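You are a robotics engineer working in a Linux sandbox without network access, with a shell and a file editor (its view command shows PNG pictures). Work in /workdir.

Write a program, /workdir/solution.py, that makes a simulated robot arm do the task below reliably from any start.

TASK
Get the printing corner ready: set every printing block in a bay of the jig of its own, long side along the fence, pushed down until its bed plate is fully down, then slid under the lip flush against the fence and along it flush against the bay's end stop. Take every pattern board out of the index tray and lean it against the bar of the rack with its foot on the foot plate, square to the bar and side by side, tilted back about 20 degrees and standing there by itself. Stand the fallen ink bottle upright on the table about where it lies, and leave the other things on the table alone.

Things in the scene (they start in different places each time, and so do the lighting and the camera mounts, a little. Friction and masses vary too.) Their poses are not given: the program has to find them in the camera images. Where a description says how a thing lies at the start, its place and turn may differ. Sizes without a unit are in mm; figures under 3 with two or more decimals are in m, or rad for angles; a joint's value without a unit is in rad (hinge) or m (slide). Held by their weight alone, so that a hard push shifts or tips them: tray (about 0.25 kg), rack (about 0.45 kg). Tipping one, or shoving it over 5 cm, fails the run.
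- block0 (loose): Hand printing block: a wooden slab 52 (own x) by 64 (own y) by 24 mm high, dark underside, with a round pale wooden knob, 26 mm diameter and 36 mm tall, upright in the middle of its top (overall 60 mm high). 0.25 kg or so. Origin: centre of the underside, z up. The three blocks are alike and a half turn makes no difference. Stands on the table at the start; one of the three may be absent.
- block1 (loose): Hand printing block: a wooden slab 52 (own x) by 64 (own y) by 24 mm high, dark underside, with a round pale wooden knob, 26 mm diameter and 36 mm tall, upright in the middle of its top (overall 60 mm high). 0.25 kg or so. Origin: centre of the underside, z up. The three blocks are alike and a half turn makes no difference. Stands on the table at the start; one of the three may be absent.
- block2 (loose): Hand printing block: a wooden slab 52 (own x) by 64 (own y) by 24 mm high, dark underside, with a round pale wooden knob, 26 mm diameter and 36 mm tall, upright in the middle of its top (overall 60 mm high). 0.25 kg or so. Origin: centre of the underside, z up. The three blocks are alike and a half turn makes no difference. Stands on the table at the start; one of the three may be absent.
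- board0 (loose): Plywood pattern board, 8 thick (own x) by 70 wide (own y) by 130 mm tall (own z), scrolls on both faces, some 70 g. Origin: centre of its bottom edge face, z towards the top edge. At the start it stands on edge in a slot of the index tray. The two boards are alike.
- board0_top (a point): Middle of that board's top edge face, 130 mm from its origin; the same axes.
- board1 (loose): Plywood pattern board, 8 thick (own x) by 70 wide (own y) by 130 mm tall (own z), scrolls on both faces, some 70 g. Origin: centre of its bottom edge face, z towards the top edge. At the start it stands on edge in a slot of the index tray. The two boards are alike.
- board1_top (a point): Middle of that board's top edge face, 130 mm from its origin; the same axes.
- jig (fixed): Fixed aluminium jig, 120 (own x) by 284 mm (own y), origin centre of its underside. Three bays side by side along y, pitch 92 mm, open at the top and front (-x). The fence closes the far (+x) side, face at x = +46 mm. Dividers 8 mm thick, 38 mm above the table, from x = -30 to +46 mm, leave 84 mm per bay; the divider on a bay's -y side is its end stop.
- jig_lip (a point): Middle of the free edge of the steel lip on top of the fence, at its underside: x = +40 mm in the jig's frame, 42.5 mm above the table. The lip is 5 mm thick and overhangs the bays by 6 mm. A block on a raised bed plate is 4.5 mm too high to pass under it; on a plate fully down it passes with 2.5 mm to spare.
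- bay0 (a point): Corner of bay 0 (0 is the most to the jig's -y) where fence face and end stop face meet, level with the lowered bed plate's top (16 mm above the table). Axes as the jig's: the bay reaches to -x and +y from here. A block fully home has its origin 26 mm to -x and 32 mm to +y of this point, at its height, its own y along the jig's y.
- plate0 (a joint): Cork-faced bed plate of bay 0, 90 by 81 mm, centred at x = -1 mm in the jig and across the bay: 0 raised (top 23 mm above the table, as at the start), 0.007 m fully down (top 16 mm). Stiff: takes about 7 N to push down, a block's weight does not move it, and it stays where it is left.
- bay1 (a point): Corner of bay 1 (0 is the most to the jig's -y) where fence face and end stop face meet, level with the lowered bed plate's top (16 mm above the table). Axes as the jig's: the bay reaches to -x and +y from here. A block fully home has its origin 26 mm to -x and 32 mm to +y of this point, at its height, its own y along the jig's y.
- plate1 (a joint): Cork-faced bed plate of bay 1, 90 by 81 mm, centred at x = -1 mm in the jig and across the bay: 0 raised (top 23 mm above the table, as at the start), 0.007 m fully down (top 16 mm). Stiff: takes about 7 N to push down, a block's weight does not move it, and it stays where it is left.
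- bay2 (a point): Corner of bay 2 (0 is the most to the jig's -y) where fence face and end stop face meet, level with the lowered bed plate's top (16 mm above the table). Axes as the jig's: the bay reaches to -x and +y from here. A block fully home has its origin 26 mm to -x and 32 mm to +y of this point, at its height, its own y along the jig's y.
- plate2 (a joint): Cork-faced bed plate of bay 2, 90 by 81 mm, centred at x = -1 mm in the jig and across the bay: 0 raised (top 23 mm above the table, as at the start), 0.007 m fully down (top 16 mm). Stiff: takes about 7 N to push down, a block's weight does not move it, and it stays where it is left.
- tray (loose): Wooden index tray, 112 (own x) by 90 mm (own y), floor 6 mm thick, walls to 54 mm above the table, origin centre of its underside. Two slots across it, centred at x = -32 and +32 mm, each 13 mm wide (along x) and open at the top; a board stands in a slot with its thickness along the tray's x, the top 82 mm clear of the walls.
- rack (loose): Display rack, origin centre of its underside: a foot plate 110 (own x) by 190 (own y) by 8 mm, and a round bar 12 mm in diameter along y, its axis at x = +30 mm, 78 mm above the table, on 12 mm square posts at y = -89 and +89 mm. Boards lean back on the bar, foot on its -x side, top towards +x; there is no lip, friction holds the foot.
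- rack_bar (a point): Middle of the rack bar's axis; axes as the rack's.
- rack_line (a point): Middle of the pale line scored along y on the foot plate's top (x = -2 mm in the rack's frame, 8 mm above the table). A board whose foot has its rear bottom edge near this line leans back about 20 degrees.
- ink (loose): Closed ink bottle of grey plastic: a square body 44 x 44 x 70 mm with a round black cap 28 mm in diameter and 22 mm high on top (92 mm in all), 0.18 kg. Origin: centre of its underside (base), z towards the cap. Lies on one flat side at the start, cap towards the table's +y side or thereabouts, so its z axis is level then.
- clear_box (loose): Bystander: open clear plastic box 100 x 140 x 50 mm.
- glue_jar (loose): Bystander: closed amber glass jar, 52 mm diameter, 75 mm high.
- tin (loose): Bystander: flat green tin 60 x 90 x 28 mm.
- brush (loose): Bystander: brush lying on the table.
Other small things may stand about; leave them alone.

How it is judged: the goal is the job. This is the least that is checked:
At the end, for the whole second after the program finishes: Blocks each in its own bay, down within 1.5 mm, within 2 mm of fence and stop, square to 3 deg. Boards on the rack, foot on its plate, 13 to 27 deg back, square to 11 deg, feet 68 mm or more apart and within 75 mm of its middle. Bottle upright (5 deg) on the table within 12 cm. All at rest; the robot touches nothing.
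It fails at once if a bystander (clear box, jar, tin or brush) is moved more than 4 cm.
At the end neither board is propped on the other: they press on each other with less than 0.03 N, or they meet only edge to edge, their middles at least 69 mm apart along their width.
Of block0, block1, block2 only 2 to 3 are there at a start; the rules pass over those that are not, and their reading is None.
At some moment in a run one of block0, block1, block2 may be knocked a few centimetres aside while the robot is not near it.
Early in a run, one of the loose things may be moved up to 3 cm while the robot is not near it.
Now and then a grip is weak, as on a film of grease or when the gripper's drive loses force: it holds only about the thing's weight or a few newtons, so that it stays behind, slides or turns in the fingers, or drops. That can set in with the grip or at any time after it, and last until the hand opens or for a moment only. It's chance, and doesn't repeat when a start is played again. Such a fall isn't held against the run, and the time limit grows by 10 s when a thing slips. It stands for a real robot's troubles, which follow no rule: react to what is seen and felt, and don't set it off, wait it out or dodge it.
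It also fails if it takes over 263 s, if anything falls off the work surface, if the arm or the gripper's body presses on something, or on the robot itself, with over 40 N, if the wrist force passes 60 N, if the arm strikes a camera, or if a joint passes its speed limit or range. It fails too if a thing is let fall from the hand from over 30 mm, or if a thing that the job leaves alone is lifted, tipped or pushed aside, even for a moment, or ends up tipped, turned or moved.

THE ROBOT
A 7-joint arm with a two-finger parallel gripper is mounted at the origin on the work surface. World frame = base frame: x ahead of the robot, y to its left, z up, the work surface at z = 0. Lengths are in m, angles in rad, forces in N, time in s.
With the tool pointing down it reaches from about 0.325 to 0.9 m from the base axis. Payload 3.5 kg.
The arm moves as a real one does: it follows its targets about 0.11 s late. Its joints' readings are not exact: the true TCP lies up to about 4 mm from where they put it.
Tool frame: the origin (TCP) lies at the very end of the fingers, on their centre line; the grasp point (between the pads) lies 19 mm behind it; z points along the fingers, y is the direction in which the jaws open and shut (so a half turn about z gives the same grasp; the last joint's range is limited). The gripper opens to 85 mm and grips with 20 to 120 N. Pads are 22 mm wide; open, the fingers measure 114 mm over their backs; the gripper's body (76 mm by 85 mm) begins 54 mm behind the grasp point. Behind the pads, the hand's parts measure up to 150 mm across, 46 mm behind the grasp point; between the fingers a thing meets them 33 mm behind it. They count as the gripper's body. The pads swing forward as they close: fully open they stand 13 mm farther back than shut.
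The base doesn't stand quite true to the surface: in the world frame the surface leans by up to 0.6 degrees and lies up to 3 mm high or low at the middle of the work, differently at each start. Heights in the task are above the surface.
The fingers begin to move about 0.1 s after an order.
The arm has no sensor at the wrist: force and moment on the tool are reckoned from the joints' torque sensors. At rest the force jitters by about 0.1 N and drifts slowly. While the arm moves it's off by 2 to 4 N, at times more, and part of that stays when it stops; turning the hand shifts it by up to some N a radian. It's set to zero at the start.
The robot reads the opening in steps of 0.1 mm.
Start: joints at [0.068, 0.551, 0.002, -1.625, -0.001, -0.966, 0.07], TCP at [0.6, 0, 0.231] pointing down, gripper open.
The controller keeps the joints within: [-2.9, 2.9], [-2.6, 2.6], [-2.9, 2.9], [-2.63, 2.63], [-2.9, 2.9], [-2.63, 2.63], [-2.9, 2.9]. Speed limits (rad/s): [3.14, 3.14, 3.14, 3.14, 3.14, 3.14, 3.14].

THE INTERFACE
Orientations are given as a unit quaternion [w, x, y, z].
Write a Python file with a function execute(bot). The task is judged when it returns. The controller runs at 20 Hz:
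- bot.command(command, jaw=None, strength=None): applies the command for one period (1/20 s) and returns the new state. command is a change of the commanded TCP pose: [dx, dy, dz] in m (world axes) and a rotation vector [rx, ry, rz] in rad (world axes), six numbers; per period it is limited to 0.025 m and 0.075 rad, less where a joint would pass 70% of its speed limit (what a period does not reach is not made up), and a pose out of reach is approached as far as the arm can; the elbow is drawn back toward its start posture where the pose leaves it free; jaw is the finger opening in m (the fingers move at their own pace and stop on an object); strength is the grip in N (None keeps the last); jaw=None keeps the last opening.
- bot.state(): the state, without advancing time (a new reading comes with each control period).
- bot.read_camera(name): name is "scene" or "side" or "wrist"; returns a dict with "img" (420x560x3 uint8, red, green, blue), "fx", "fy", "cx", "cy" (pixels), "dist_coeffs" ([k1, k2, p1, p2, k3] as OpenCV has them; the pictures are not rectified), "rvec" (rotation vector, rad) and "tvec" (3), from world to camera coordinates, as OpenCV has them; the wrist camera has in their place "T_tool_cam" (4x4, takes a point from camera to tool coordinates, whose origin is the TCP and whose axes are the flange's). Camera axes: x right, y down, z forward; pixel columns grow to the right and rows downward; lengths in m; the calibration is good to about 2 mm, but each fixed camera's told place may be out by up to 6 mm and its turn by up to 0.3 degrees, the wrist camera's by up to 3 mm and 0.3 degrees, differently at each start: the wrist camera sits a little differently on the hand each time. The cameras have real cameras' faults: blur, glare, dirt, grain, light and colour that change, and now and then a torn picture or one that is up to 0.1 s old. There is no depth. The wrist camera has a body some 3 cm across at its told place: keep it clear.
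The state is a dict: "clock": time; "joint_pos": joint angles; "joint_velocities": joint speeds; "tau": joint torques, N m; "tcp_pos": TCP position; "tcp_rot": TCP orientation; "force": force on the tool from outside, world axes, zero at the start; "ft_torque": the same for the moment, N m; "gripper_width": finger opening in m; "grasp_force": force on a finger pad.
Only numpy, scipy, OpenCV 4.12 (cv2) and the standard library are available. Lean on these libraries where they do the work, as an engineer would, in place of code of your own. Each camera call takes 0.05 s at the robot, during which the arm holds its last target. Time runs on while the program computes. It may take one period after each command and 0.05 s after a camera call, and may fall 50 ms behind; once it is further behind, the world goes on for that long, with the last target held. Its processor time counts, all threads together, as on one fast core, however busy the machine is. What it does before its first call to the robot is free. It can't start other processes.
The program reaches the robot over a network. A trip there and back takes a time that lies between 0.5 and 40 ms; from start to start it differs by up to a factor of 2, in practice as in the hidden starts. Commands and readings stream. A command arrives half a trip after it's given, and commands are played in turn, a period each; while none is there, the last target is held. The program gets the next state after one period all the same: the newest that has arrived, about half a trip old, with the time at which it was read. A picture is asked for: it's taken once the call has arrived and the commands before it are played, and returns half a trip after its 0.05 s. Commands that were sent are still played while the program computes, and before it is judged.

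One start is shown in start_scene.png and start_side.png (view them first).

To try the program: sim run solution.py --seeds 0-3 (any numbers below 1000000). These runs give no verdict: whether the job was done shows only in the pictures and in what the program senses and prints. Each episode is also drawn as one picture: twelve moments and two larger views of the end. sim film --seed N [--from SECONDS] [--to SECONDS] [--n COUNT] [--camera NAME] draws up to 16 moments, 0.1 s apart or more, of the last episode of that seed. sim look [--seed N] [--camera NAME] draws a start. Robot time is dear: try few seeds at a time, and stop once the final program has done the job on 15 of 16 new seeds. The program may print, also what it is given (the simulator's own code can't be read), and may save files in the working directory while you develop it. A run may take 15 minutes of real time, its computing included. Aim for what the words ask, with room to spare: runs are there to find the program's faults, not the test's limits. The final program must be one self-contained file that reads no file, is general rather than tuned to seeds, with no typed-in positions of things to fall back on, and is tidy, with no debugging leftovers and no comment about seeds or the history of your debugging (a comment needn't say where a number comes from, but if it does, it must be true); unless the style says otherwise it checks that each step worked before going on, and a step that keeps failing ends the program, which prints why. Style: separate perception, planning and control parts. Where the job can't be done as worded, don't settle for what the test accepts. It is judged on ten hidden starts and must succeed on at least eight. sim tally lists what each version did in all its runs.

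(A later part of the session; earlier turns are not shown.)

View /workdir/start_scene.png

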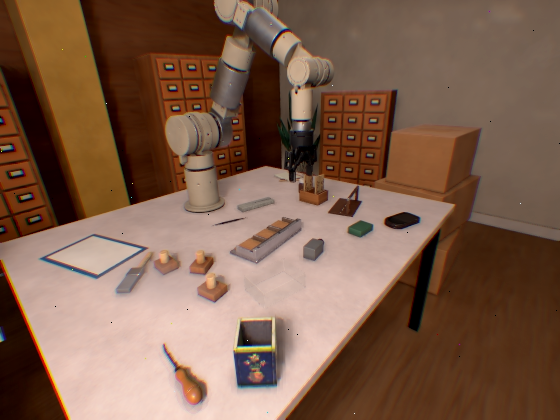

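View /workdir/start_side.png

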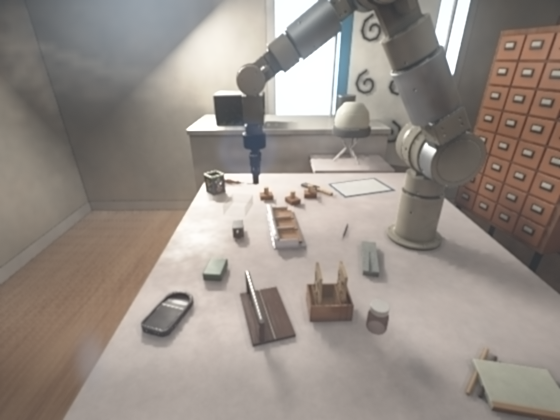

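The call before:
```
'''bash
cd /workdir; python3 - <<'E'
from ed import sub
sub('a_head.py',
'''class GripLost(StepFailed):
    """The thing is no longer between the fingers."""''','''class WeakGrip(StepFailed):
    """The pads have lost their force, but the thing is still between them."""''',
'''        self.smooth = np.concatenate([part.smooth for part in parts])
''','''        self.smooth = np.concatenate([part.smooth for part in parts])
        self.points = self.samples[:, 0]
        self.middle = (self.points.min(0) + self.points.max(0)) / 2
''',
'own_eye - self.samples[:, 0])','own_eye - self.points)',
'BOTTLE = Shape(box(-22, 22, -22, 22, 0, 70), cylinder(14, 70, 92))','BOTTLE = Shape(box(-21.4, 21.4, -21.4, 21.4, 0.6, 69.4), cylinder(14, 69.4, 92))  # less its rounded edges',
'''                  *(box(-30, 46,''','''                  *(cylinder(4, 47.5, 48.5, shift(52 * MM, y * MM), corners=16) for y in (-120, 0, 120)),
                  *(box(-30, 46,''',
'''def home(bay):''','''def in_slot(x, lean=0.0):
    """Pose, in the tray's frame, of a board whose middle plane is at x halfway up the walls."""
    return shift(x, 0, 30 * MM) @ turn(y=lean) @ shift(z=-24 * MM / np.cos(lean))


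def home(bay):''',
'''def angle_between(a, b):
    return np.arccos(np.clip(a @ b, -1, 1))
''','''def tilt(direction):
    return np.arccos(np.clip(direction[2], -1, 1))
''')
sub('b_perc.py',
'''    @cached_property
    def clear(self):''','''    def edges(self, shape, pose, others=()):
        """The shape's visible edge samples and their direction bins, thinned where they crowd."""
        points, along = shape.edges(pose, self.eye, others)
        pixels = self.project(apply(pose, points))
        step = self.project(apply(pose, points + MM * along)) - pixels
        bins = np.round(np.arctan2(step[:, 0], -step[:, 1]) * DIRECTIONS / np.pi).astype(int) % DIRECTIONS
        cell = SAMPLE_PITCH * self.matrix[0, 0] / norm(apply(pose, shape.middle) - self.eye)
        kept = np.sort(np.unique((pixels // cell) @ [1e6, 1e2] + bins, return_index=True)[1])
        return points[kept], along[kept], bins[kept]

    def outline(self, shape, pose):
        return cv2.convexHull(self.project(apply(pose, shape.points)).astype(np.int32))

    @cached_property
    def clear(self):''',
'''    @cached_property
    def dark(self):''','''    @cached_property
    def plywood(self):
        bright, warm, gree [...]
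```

```text
seed 2: ran (142.6 s, 7.83 s of it while the program computed)
  peaks (forces smoothed over 0.04 s; joint_speed as a share of its limit): {'wrist_N': 45.57, 'joint_speed': 0.47}
  printed:
    LOG 1f5e15
      1.7 jig 0.92 [ 565.  -113.8    0.3] [ 0.2  0.  -7.7]
      4.2 rack 0.94 [607.2 321.7   0.7] [ 0.1 -0.   2.5]
      4.2 tray 0.79 [410.1 199.5   0.3] [ -0.1   0.  154.3]
      4.2 bottle 0.89 [708.5 -78.6  22. ] [-61.7  73.9  61.6]
     13.2 rack 0.95 [609.3 322.3   2.1] [ 0.4 -0.3  2.8]
     15.6 bottle 0.72 [709.7 -77.4  22.7] [-62.2  73.5  62.4]
           plan bottle 0.0126 [-60.   0. 180.]
           set_down True 19.7 of 26.0 
     29.8 bottle 0.79 [721.5  -8.6   0.8] [-0.2 -0.1 -9.4]
     32.7 tray 0.78 [414.4 199.5   1.1] [  0.    0.1 -25.4]
     32.7    in tray 0.97 [-32.2   1.4   5.3] [ 0.  -0.  -0.2]
     32.7    in tray 0.92 [32.   2.   5.3] [-0.   0.2 -0.2]
           plan board -0.0993 
     39.2 rack 0.94 [608.5 321.7   2. ] [ 0.2 -0.2  2.9]
           set_down True 25.6 of 33.0 
     46.5 rack 0.96 [609.7 322.    2. ] [ 0.3 -0.2  2.7]
     46.5 board 1 0.96 [602.  365.7  13.2] [-0.  19.3  2.9]
     46.5    RACKED True 0.00 [-5.6 44.1 10.9] [ 0.1 19.5  0.2]
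     48.3 tray 0.81 [414.2 199.4   1.1] [  0.2   0.2 -25.5]
     48.3    in tray 1.00 [-32.9   1.7   5.2] [0.  0.2 0. ]
           plan board -0.0985 
           set_down True 52.0 of 57.6 WEAK
    56 s, board 0: the grip went weak
     58.4 tray 0.80 [414.1 199.5   1.3] [  0.3   0.3 -25.5]
     58.4    in tray 0.95 [-33.4   1.6   5. ] [ 0.  -0.3  0. ]
           plan board -0.0989 
           set_down False 1.0 of 1.2 WEAK
    62 s, board 0: the grip went weak
     64.4 tray 0.81 [414.2 199.7   1.2] [  0.5   0.3 -25.5]
     64.4    in tray 0.93 [-32.9   2.9   5.9] [ 0.  -0.5 -0.1]
           plan board -0.0990 
     70.8 rack 0.96 [609.3 321.6   1.5] [ 0.2 -0.2  2.8]
           set_down True 24.7 of 33.0 
     77.8 rack 0.93 [609.3 322.2   1.7] [ 0.2 -0.1  2.8]
     77.8 board 0 0.94 [606.3 277.   10.7] [-0.3 19.3  2.8]
     77.8    RACKED True 0.00 [ -5.2 -45.    9.2] [-0.  19.5 -0. ]
     80.5 jig 0.93 [ 567.3 -113.9   -0.4] [ 0.2 -0.1 -7.6]
     85.0 block 0 0.91 [ 346.  -265.    -1.5] [ 0.3 -0.3 88.8]
    101.5    felt home 0.00 [0.3 0.  0.9] [ 0.1  0.2 -0. ]
    104.7 jig 0.90 [ 568.2 -114.2   -1.7] [ 0.2 -0.5 -7.7]
    104.7 block 0 0.87 [ 573.7 -218.2   13.8] [ 0.1  0.2 -7.7]
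    104.7    HOME True 0.00 [-0.4 -0.2 -0.1] [-0.2  0.7  0. ]
    107.2 block 1 0.95 [ 480.4 -359.9   -3.2] [ 0.2 -0.1 76. ]
    124.8    felt home 0.00 [-0.5  0.7  1.4] [0.1 0.2 0. ]
    127.9 jig 0.90 [ 567.3 -114.1   -1.2] [ 0.2 -0.6 -7.7]
    127.9 block 1 0.87 [ 585.2 -126.4   14.6] [ 0.2  0.1 -7.8]
    127.9    HOME True 0.00 [-0.5  0.3 -0.3] [-0.1  0.7 -0.1]
    133.6 bottle 0.80 [721.4  -8.8  -0.6] [-0.1 -0.1 -9.3]
    136.4 rack 0.94 [609.6 322.2   2.1] [ 0.3 -0.1  2.8]
    136.4 board 1 0.97 [601.8 365.9  12.9] [-0.1 19.4  2.9]
    136.4    RACKED True 0.00 [-5.6 44.1 10.7] [ 0.1 19.5  0.1]
    137.1 rack 0.95 [609.7 322.    1.9] [ 0.2 -0.   2.7]
    137.1 board 0 0.90 [606.6 276.5  10.4] [-0.4 19.4  2.8]
    137.1    RACKED True 0.00 [ -5.3 -45.3   8.7] [-0.1 19.4  0. ]
    139.9 jig 0.92 [ 568.4 -114.5   -1.6] [ 0.3 -0.7 -7.6]
    139.9 block 0 0.93 [ 574.  -218.2   13.8] [ 0.2  0.2 -7.6]
    139.9    HOME True 0.00 [-0.5  0.  -0.2] [-0.1  0.9 -0. ]
    141.1 jig 0.93 [ 568.  -114.1   -1. ] [ 0.2 -0.7 -7.7]
    141.1 block 1 0.85 [ 585.7 -126.5   14.9] [ 0.2  0.2 -7.8]
    141.1    HOME True 0.00 [-0.6  0.2 -0.3] [-0.1  0.9 -0.2]
    Done: the bottle, the boards and the blocks were all seen in place.
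seed 3: ran (145.27 s, 7.11 s of it while the program computed)
  peaks (forces smoothed over 0.04 s; joint_speed as a share of its limit): {'wrist_N': 31.03, 'joint_speed': 0.49}
  printed:
    LOG 8e2691
      1.7 jig 0.94 [549.3  49.5   0. ] [0.  0.1 1. ]
      4.3 rack 0.92 [573.5 344.3   0.2] [ 0.1 -0.3  5.7]
      4.3 tray 0.80 [407.3 247.1  -1.6] [ -0.1   0.  165.1]
      4.3 bottle 0.85 [672.  -34.1  21.9] [-59.7  74.9  59.7]
     13.0 rack 0.95 [574.2 342.4   0.6] [ 0.2 -0.7  5.9]
     15.2 bottle 0.64 [670.3 -36.9  22.1] [-60.1  74.7  60.1]
           plan bottle 0.0104 [-55.   0. 180.]
           set_down True 20.8 of 26.0 
     29.4 bottle 0.87 [679.9   6.5  -0. ] [ -0.2  -0.1 -11.4]
     32.0 tray 0.90 [409.7 245.1  -0.8] [ -0.   -0.4 -15. ]
     32.0    in tray 0.90 [-33.1  -1.8   5.8] [0.  0.4 0.2]
     32.0    in tray 0.97 [32.3  0.2  4.9] [ 0.  -0.   0.1]
           plan board -0.0724 
     38.4 rack 0.92 [574.  341.3   0.1] [-0.  -0.7  6. ]
           set_down True 25.6 of 33.0 
     46.3 rack 0.94 [574.6 341.5   0.2] [ 0.  -0.6  5.8]
     46.3 board 1 0.92 [564.9 384.1  10.2] [-0.8 18.7  6. ]
     46.3    RACKED True 0.00 [-5.3 43.3 10.1] [ 0.2 19.3  0.3]
     48.0 tray 0.90 [409.8 244.8  -1.1] [ -0.   -0.4 -14.8]
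     48.0    in tray 0.89 [-33.4  -1.6   5.9] [0.  0.5 0.1]
           plan board -0.0715 
     54.5 rack 0.94 [574.7 341.8  -0. ] [-0.  -0.7  5.9]
           set_down True 24.5 of 33.0 
     61.6 rack 0.93 [574.6 341.7  -0.2] [-0.  -0.5  5.8]
     61.6 board 0 0.93 [572.8 298.1   9.6] [-1.1 19.5  5.5]
     61.6    RACKED True 0.00 [ -6.2 -43.2   9.8] [-0.1 20.1 -0.2]
     64.2 jig 0.95 [550.1  47.9  -0.1] [ 0.  -0.4  0.9]
     68.8 block 0 0.86 [ 441.1 -149.3   -0.3] [ 0.2  0.1 46.1]
     84.5    felt home 0.00 [1.  0.4 3.1] [0.1 0.1 0.1]
     87.7 jig 0.92 [550.9  47.4   0.1] [ 0.1 -0.9  0.9]
     87.7 block 0 0.84 [571.7 -54.1  15.9] [ 0.2 -0.   0.6]
     87.7    HOME True 0.00 [-0.6  0.3 -0.3] [ 0.1  0.8 -0.3]
     89.7 block 1 0.82 [ 566.1 -342.6    0.1] [-0.1  0.1 53. ]
    106.7    felt home 0.00 [-1.4  1.2  1.5] [ 0.1  0.5 -0.1]
    109.8 jig 0.92 [550.5  47.6  -0.3] [ 0.  -1.   0.9]
    109.8 block 1 0.86 [569.4  38.1  15.7] [0.1 0.1 0.6]
    109.8    HOME True 0.00 [-1.   0.3 -0.4] [ 0.1  1.2 -0.2]
    112.4 block 2 0.99 [ 490.5 -419.6   -0.7] [ 0.2 -0.2 79.4]
    129.7    felt home 0.00 [0.3 0.9 1.8] [0.1 0.3 0.1]
    132.8 jig 0.96 [549.7  47.8   0.2] [ 0.  -1.1  0.9]
    132.8 block 2 0.86 [567.7 130.5  16.1] [0.1 0.1 0.5]
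    132.8    HOME True 0.00 [-0.5  0.4 -0.5] [ 0.1  1.1 -0.3]
    135.2 bottle 0.90 [679.8   6.3   0.2] [ -0.2  -0.1 -11.3]
    138.0 rack 0.94 [574.5 341.8   0.2] [ 0.  -0.5  5.8]
    138.0 board 1 0.91 [564.7 384.1  10.4] [-0.9 18.7  6. ]
    138.0    RACKED True 0.00 [-5.3 43.1 10.3] [ 0.1 19.2  0.3]
    138.7 rack 0.92 [574.6 341.6   0.1] [ 0.1 -0.5  5.8]
    138.7 board 0 0.90 [572.8 298.    9.3] [-1.  19.5  5.7]
    138.7    RACKED True 0.00 [ -6.1 -43.2   9.3] [-0.1 20.  -0.1]
    141.4 jig 0.94 [551.1  47.7  -1. ] [ 0.1 -0.9  0.9]
    141.4 block 0 0.93 [571.7 -54.2  14.7] [ 0.3 -0.   0.8]
    141.4    HOME True 0.00 [-0.7 -0.2 -0.3] [ 0.1  0.9 -0.1]
    142.6 jig 0.92 [550.8  47.6  -0.1] [ 0.1 -1.1  0.9]
    142.6 block 1 0.82 [569.7  38.2  15.9] [0.1 0.1 0.7]
    142.6    HOME True 0.00 [-1.   0.4 -0.4] [ 0.   1.2 -0.2]
    143.8 jig 0.94 [550.   48.1   0.5] [ 0.1 -1.2  0.9]
    143.8 block 2 0.89 [567.8 130.8  16.5] [0.1 0.1 0.8]
    143.8    HOME True 0.00 [-0.6  0.4 -0.5] [ 0.   1.3 -0.1]
    Done: the bottle, the boards and the blocks were all seen in place.
seed 4: ran (124.47 s, 7.72 s of it while the program computed)
  peaks (forces smoothed over 0.04 s; joint_speed as a share of its limit): {'wrist_N': 27.94, 'joint_speed': 0.4}
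  printed:
    LOG 812a35
      1.7 jig 0.94 [519.6 -98.8   2.6] [ 0.1  0.  -7.6]
      4.2 rack 0.87 [537.4 205.8  -0.5] [-0.   0.1  8.6]
      4.2 tray 0.82 [521.  397.6   0.5] [0.1 0.2 0.6]
      4.2 bottle 0.83 [666.   -9.2  22. ] [-52.4  78.6  52.4]
     13.2 rack 0.95 [538.  204.2   0.4] [0.  0.2 8.6]
     15.2 bottle 0.77 [664.4 -10.1  24. ] [-53.   78.3  53. ]
           plan bottle 0.0118 [-60.   0. 180.]
           set_down True 17.8 of 26.0 
     29.3 bottle 0.88 [689.6  54.3   1.6] [ -0.6  -0.1 -21.4]
     32.2 tray 0.92 [520.6 396.4   1.1] [-0.1  0.2  0.6]
     32.2    in tray 0.96 [-33.5   1.3   5.7] [-0.   0.6  0.1]
     32.2    in tray 0.90 [31.9 -0.3  5.9] [0.  0.1 0.2]
           plan board -0.0274 
     39.2 rack 0.99 [536.8 203.3  -0.5] [-0.   0.3  8.6]
           set_down True 22.9 of 33.0 
     46.1 rack 0.96 [538.3 204.4   0.1] [-0.1  0.4  8.6]
     46.1 board 1 0.93 [539.1 159.    9.8] [-1.8 20.2  8.3]
     46.1    RACKED True 0.00 [ -6.  -45.    9.5] [-0.2 19.9 -0.2]
     47.9 tray 0.89 [520.7 396.7   0.9] [-0.2  0.1  0.7]
     47.9    in tray 0.97 [-32.9   1.    5.5] [-0.   0.3  0.1]
           plan board -0.0274 
     53.9 rack 0.87 [536.6 203.   -0.6] [-0.3  0.4  8.8]
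           set_down True 24.1 of 33.0 
     61.6 rack 0.93 [538.3 204.1  -0. ] [-0.3  0.4  8.6]
     61.6 board 0 0.97 [526.4 243.5  10.4] [-1.6 20.1  8.6]
     61.6    RACKED True 0.00 [-6.  40.7 10.6] [ 0.2 19.7  0.1]
     64.2 jig 0.94 [ 519.6 -100.3    1.7] [-0.  -0.1 -7.5]
     68.5 block 0 0.85 [ 490.7 -314.8    2.6] [-0.1  0.2 69.7]
     85.6    felt home 0.00 [0.8 0.  1.1] [ 0.2  0.3 -0. ]
     88.8 jig 0.92 [ 519.6 -100.5    1.5] [ 0.  -0.3 -7.6]
     88.8 block 0 0.92 [ 525.9 -204.3   17.5] [-0.1  0.3 -7.8]
     88.8    HOME True 0.00 [-0.  -0.1 -0.1] [-0.2  0.5 -0.2]
     90.6 block 1 0.79 [ 584.3 -388.8    2.7] [0.1 0.  0.3]
    107.2    felt home 0.00 [1.  0.8 1.7] [ 0.1  0.2 -0.1]
    110.3 jig 0.90 [ 519.5 -100.6    1.3] [-0.1 -0.2 -7.6]
    110.3 block 1 0.88 [ 538.  -112.6   17.3] [-0.1  0.2 -8.1]
    110.3    HOME True 0.00 [ 0.1  0.4 -0.1] [ 0.   0.4 -0.5]
    116.2 bottle 0.90 [689.   54.3   0.5] [ -0.5   0.3 -21.6]
    118.5 rack 0.93 [538.4 204.4   0.3] [-0.3  0.4  8.6]
    118.5 board 1 0.90 [539.1 159.4  10. ] [-1.6 20.3  8.2]
    118.5    RACKED True 0.00 [ -6.1 -44.6   9.5] [ 0.1 19.9 -0.2]
    119.2 rack 0.91 [538.3 204.3   0.1] [-0.2  0.4  8.6]
    119.2 board 0 0.92 [526.5 243.7  10.4] [-1.5 20.   8.6]
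    119.2    RACKED True 0.00 [-5.9 40.6 10.4] [ 0.2 19.7  0.2]
    121.8 jig 0.92 [ 519.7 -101.     1.5] [ 0.  -0.2 -7.5]
    121.8 block 0 0.93 [ 526.2 -204.7   17.4] [-0.2  0.3 -8. ]
    121.8    HOME True 0.00 [ 0.   0.1 -0.1] [-0.3  0.5 -0.5]
    123.0 jig 0.88 [ 519.9 -100.6    1.5] [-0.1 -0.3 -7.5]
    123.0 block 1 0.87 [ 538.3 -112.6   17.4] [-0.   0.2 -7.8]
    123.0    HOME True 0.00 [-0.1  0.5 -0.1] [ 0.   0.5 -0.3]
    Done: the bottle, the boards and the blocks were all seen in place.
seed 5: ran (153.21 s, 7.75 s of it while the program computed)
  peaks (forces smoothed over 0.04 s; joint_speed as a share of its limit): {'wrist_N': 27.25, 'joint_speed': 0.47}
  printed:
    LOG 29d8b7
      1.7 jig 0.83 [484.2  -8.2   0.1] [ 0.1 -0.  -4.3]
      4.3 rack 0.89 [528.1 303.2  -0.2] [ 0.1 -0.3 11.4]
      4.3 tray 0.75 [365.8 378.3   0.7] [ 0.1 -0.1 13.1]
      4.3 bottle 0.88 [624.9 -72.5  22. ] [-49.9  79.6  49.7]
     13.0 rack 0.96 [526.  302.9   0.6] [ 0.6 -0.3 11.4]
     15.3 bottle 0.78 [621.7 -70.5  21.9] [-49.1  80.   48.5]
           plan bottle 0.0126 [-60.   0. 180.]
           set_down True 17.6 of 26.0 
     29.5 bottle 0.82 [654.   -8.2  -0. ] [ -0.1   0.1 -26.6]
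     32.5 tray 0.86 [364.6 376.1   1.7] [ 0.1 -0.2 12.1]
     32.5    in tray 0.97 [-32.1   1.9   5.3] [-0.  -0.1 -0.1]
     32.5    in tray 0.95 [32.6  1.6  5.1] [ 0.  -0.  -0.2]
           plan board -0.0011 
     38.8 rack 0.98 [525.5 301.7  -0.8] [ 0.5 -0.1 11.6]
           set_down True 23.8 of 33.0 
     46.5 rack 0.98 [526.2 302.8   0.1] [ 0.5 -0.  11.5]
     46.5 board 1 0.84 [529.1 257.1   8.7] [-1.9 20.1 11.4]
     46.5    RACKED True 0.00 [ -6.3 -45.2   9. ] [-0.3 20.3 -0.1]
     48.0 tray 0.82 [364.9 376.1   2. ] [ 0.1 -0.1 12.2]
     48.0    in tray 0.93 [-32.    1.7   5.1] [-0.  -0.2 -0.1]
           plan board -0.0015 
     54.4 rack 0.92 [524.4 302.   -1.1] [ 0.4 -0.  11.5]
           set_down True 23.0 of 33.0 
     61.4 rack 0.96 [526.4 302.6   0. ] [ 0.4  0.  11.4]
     61.4 board 0 0.87 [511.6 342.9  11.2] [-1.6 20.  11.6]
     61.4    RACKED True 0.00 [-6.5 42.5 10.9] [ 0.  20.   0.2]
     64.1 jig 0.94 [481.9  -8.9  -1.3] [ 0.4 -0.3 -4.3]
     68.6 block 0 0.94 [ 535.5 -287.1   -2.8] [ 0.1 -0.3 99.2]
           set_down False 2.0 of 2.7 WEAK
    72 s, block 0: the grip went weak
     74.6 block 0 0.93 [ 535.2 -287.    -2.8] [ 0.1 -0.3 98.9]
     91.9    felt home 0.00 [ 0.  -0.3  1. ] [0.2 0.7 0. ]
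     95.1 jig 0.87 [482.3  -9.7  -2.3] [ 0.5 -0.3 -4.5]
     95.1 block 0 0.91 [ 494.2 -113.4   12.9] [ 0.   0.1 -4.7]
     95.1    HOME True 0.00 [-0.  -0.3 -0.1] [-0.5  0.4 -0.3]
     97.2 block 1 0.91 [ 397.  -409.4   -4.6] [  0.1  -0.4 149.3]
    114.4    felt home 0.00 [-0.   1.2  1.8] [0.1 0.5 0. ]
    117.5 jig 0.88 [481.8  -9.4  -2. ] [ 0.6 -0.4 -4.4]
    117.5 block 1 0.85 [500.5 -20.9  13.9] [ 0.2  0.2 -4.9]
    117.5    HOME True 0.00 [-0.3  0.1 -0. ] [-0.4  0.5 -0.5]
    120.1 block 2 0.95 [ 498.8 -551.7   -5.2] [ 0.2 -0.4 84.3]
    137.8    felt home 0.00 [0.2 1.5 1.1] [-0.   0.4  0.1]
    141.0 jig 0.88 [480.6  -8.8  -2.1] [ 0.5 -0.5 -4.4]
    141.0 block 2 0.93 [506.7  71.6  14.7] [ 0.2  0.1 -5.2]
    141.0    HOME True 0.00 [ 0.   0.2 -0.2] [-0.3  0.6 -0.8]
    143.4 bottle 0.86 [654.1  -8.6  -2.1] [ -0.1   0.1 -27.3]
    146.0 rack 0.94 [526.4 302.9   0.3] [ 0.4 -0.  11.4]
    146.0 board 1 0.90 [529.3 257.5   8.9] [-1.8 20.1 11.3]
    146.0    RACKED True 0.00 [ -6.2 -45.    9. ] [-0.1 20.1 -0. ]
    146.7 rack 0.94 [526.5 302.6   0.6] [ 0.4 -0.  11.4]
    146.7 board 0 0.92 [511.6 343.1  11.5] [-1.5 20.  11.7]
    146.7    RACKED True 0.00 [-6.6 42.7 10.6] [ 0.1 20.1  0.3]
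    149.3 jig 0.88 [482.6  -8.7  -2.4] [ 0.7 -0.3 -4.4]
    149.3 block 0 0.87 [ 494.4 -113.6   12.6] [ 0.   0.2 -4.8]
    149.3    HOME True 0.00 [-0.2 -1.5  0.1] [-0.6  0.4 -0.4]
    150.5 jig 0.88 [481.9  -9.3  -2.1] [ 0.7 -0.4 -4.4]
    150.5 block 1 0.88 [500.9 -20.9  13.9] [ 0.2  0.2 -4.9]
    150.5    HOME True 0.00 [-0.1  0.  -0. ] [-0.5  0.6 -0.5]
    151.7 jig 0.94 [480.9  -8.5  -2. ] [ 0.6 -0.6 -4.4]
    151.7 block 2 0.93 [507.   71.8  14.9] [ 0.3  0.1 -5. ]
    151.7    HOME True 0.00 [ 0.   0.3 -0.2] [-0.3  0.6 -0.6]
    Done: the bottle, the boards and the blocks were all seen in place.
seed 2 drawn, picture: /workdir/pics/film_22_2.png
seed 3 drawn, picture: /workdir/pics/film_22_3.png
seed 4 drawn, picture: /workdir/pics/film_22_4.png
seed 5 drawn, picture: /workdir/pics/film_22_5.png
4 run

real	3m11.779s
user	0m0.044s
sys	0m0.043s
```

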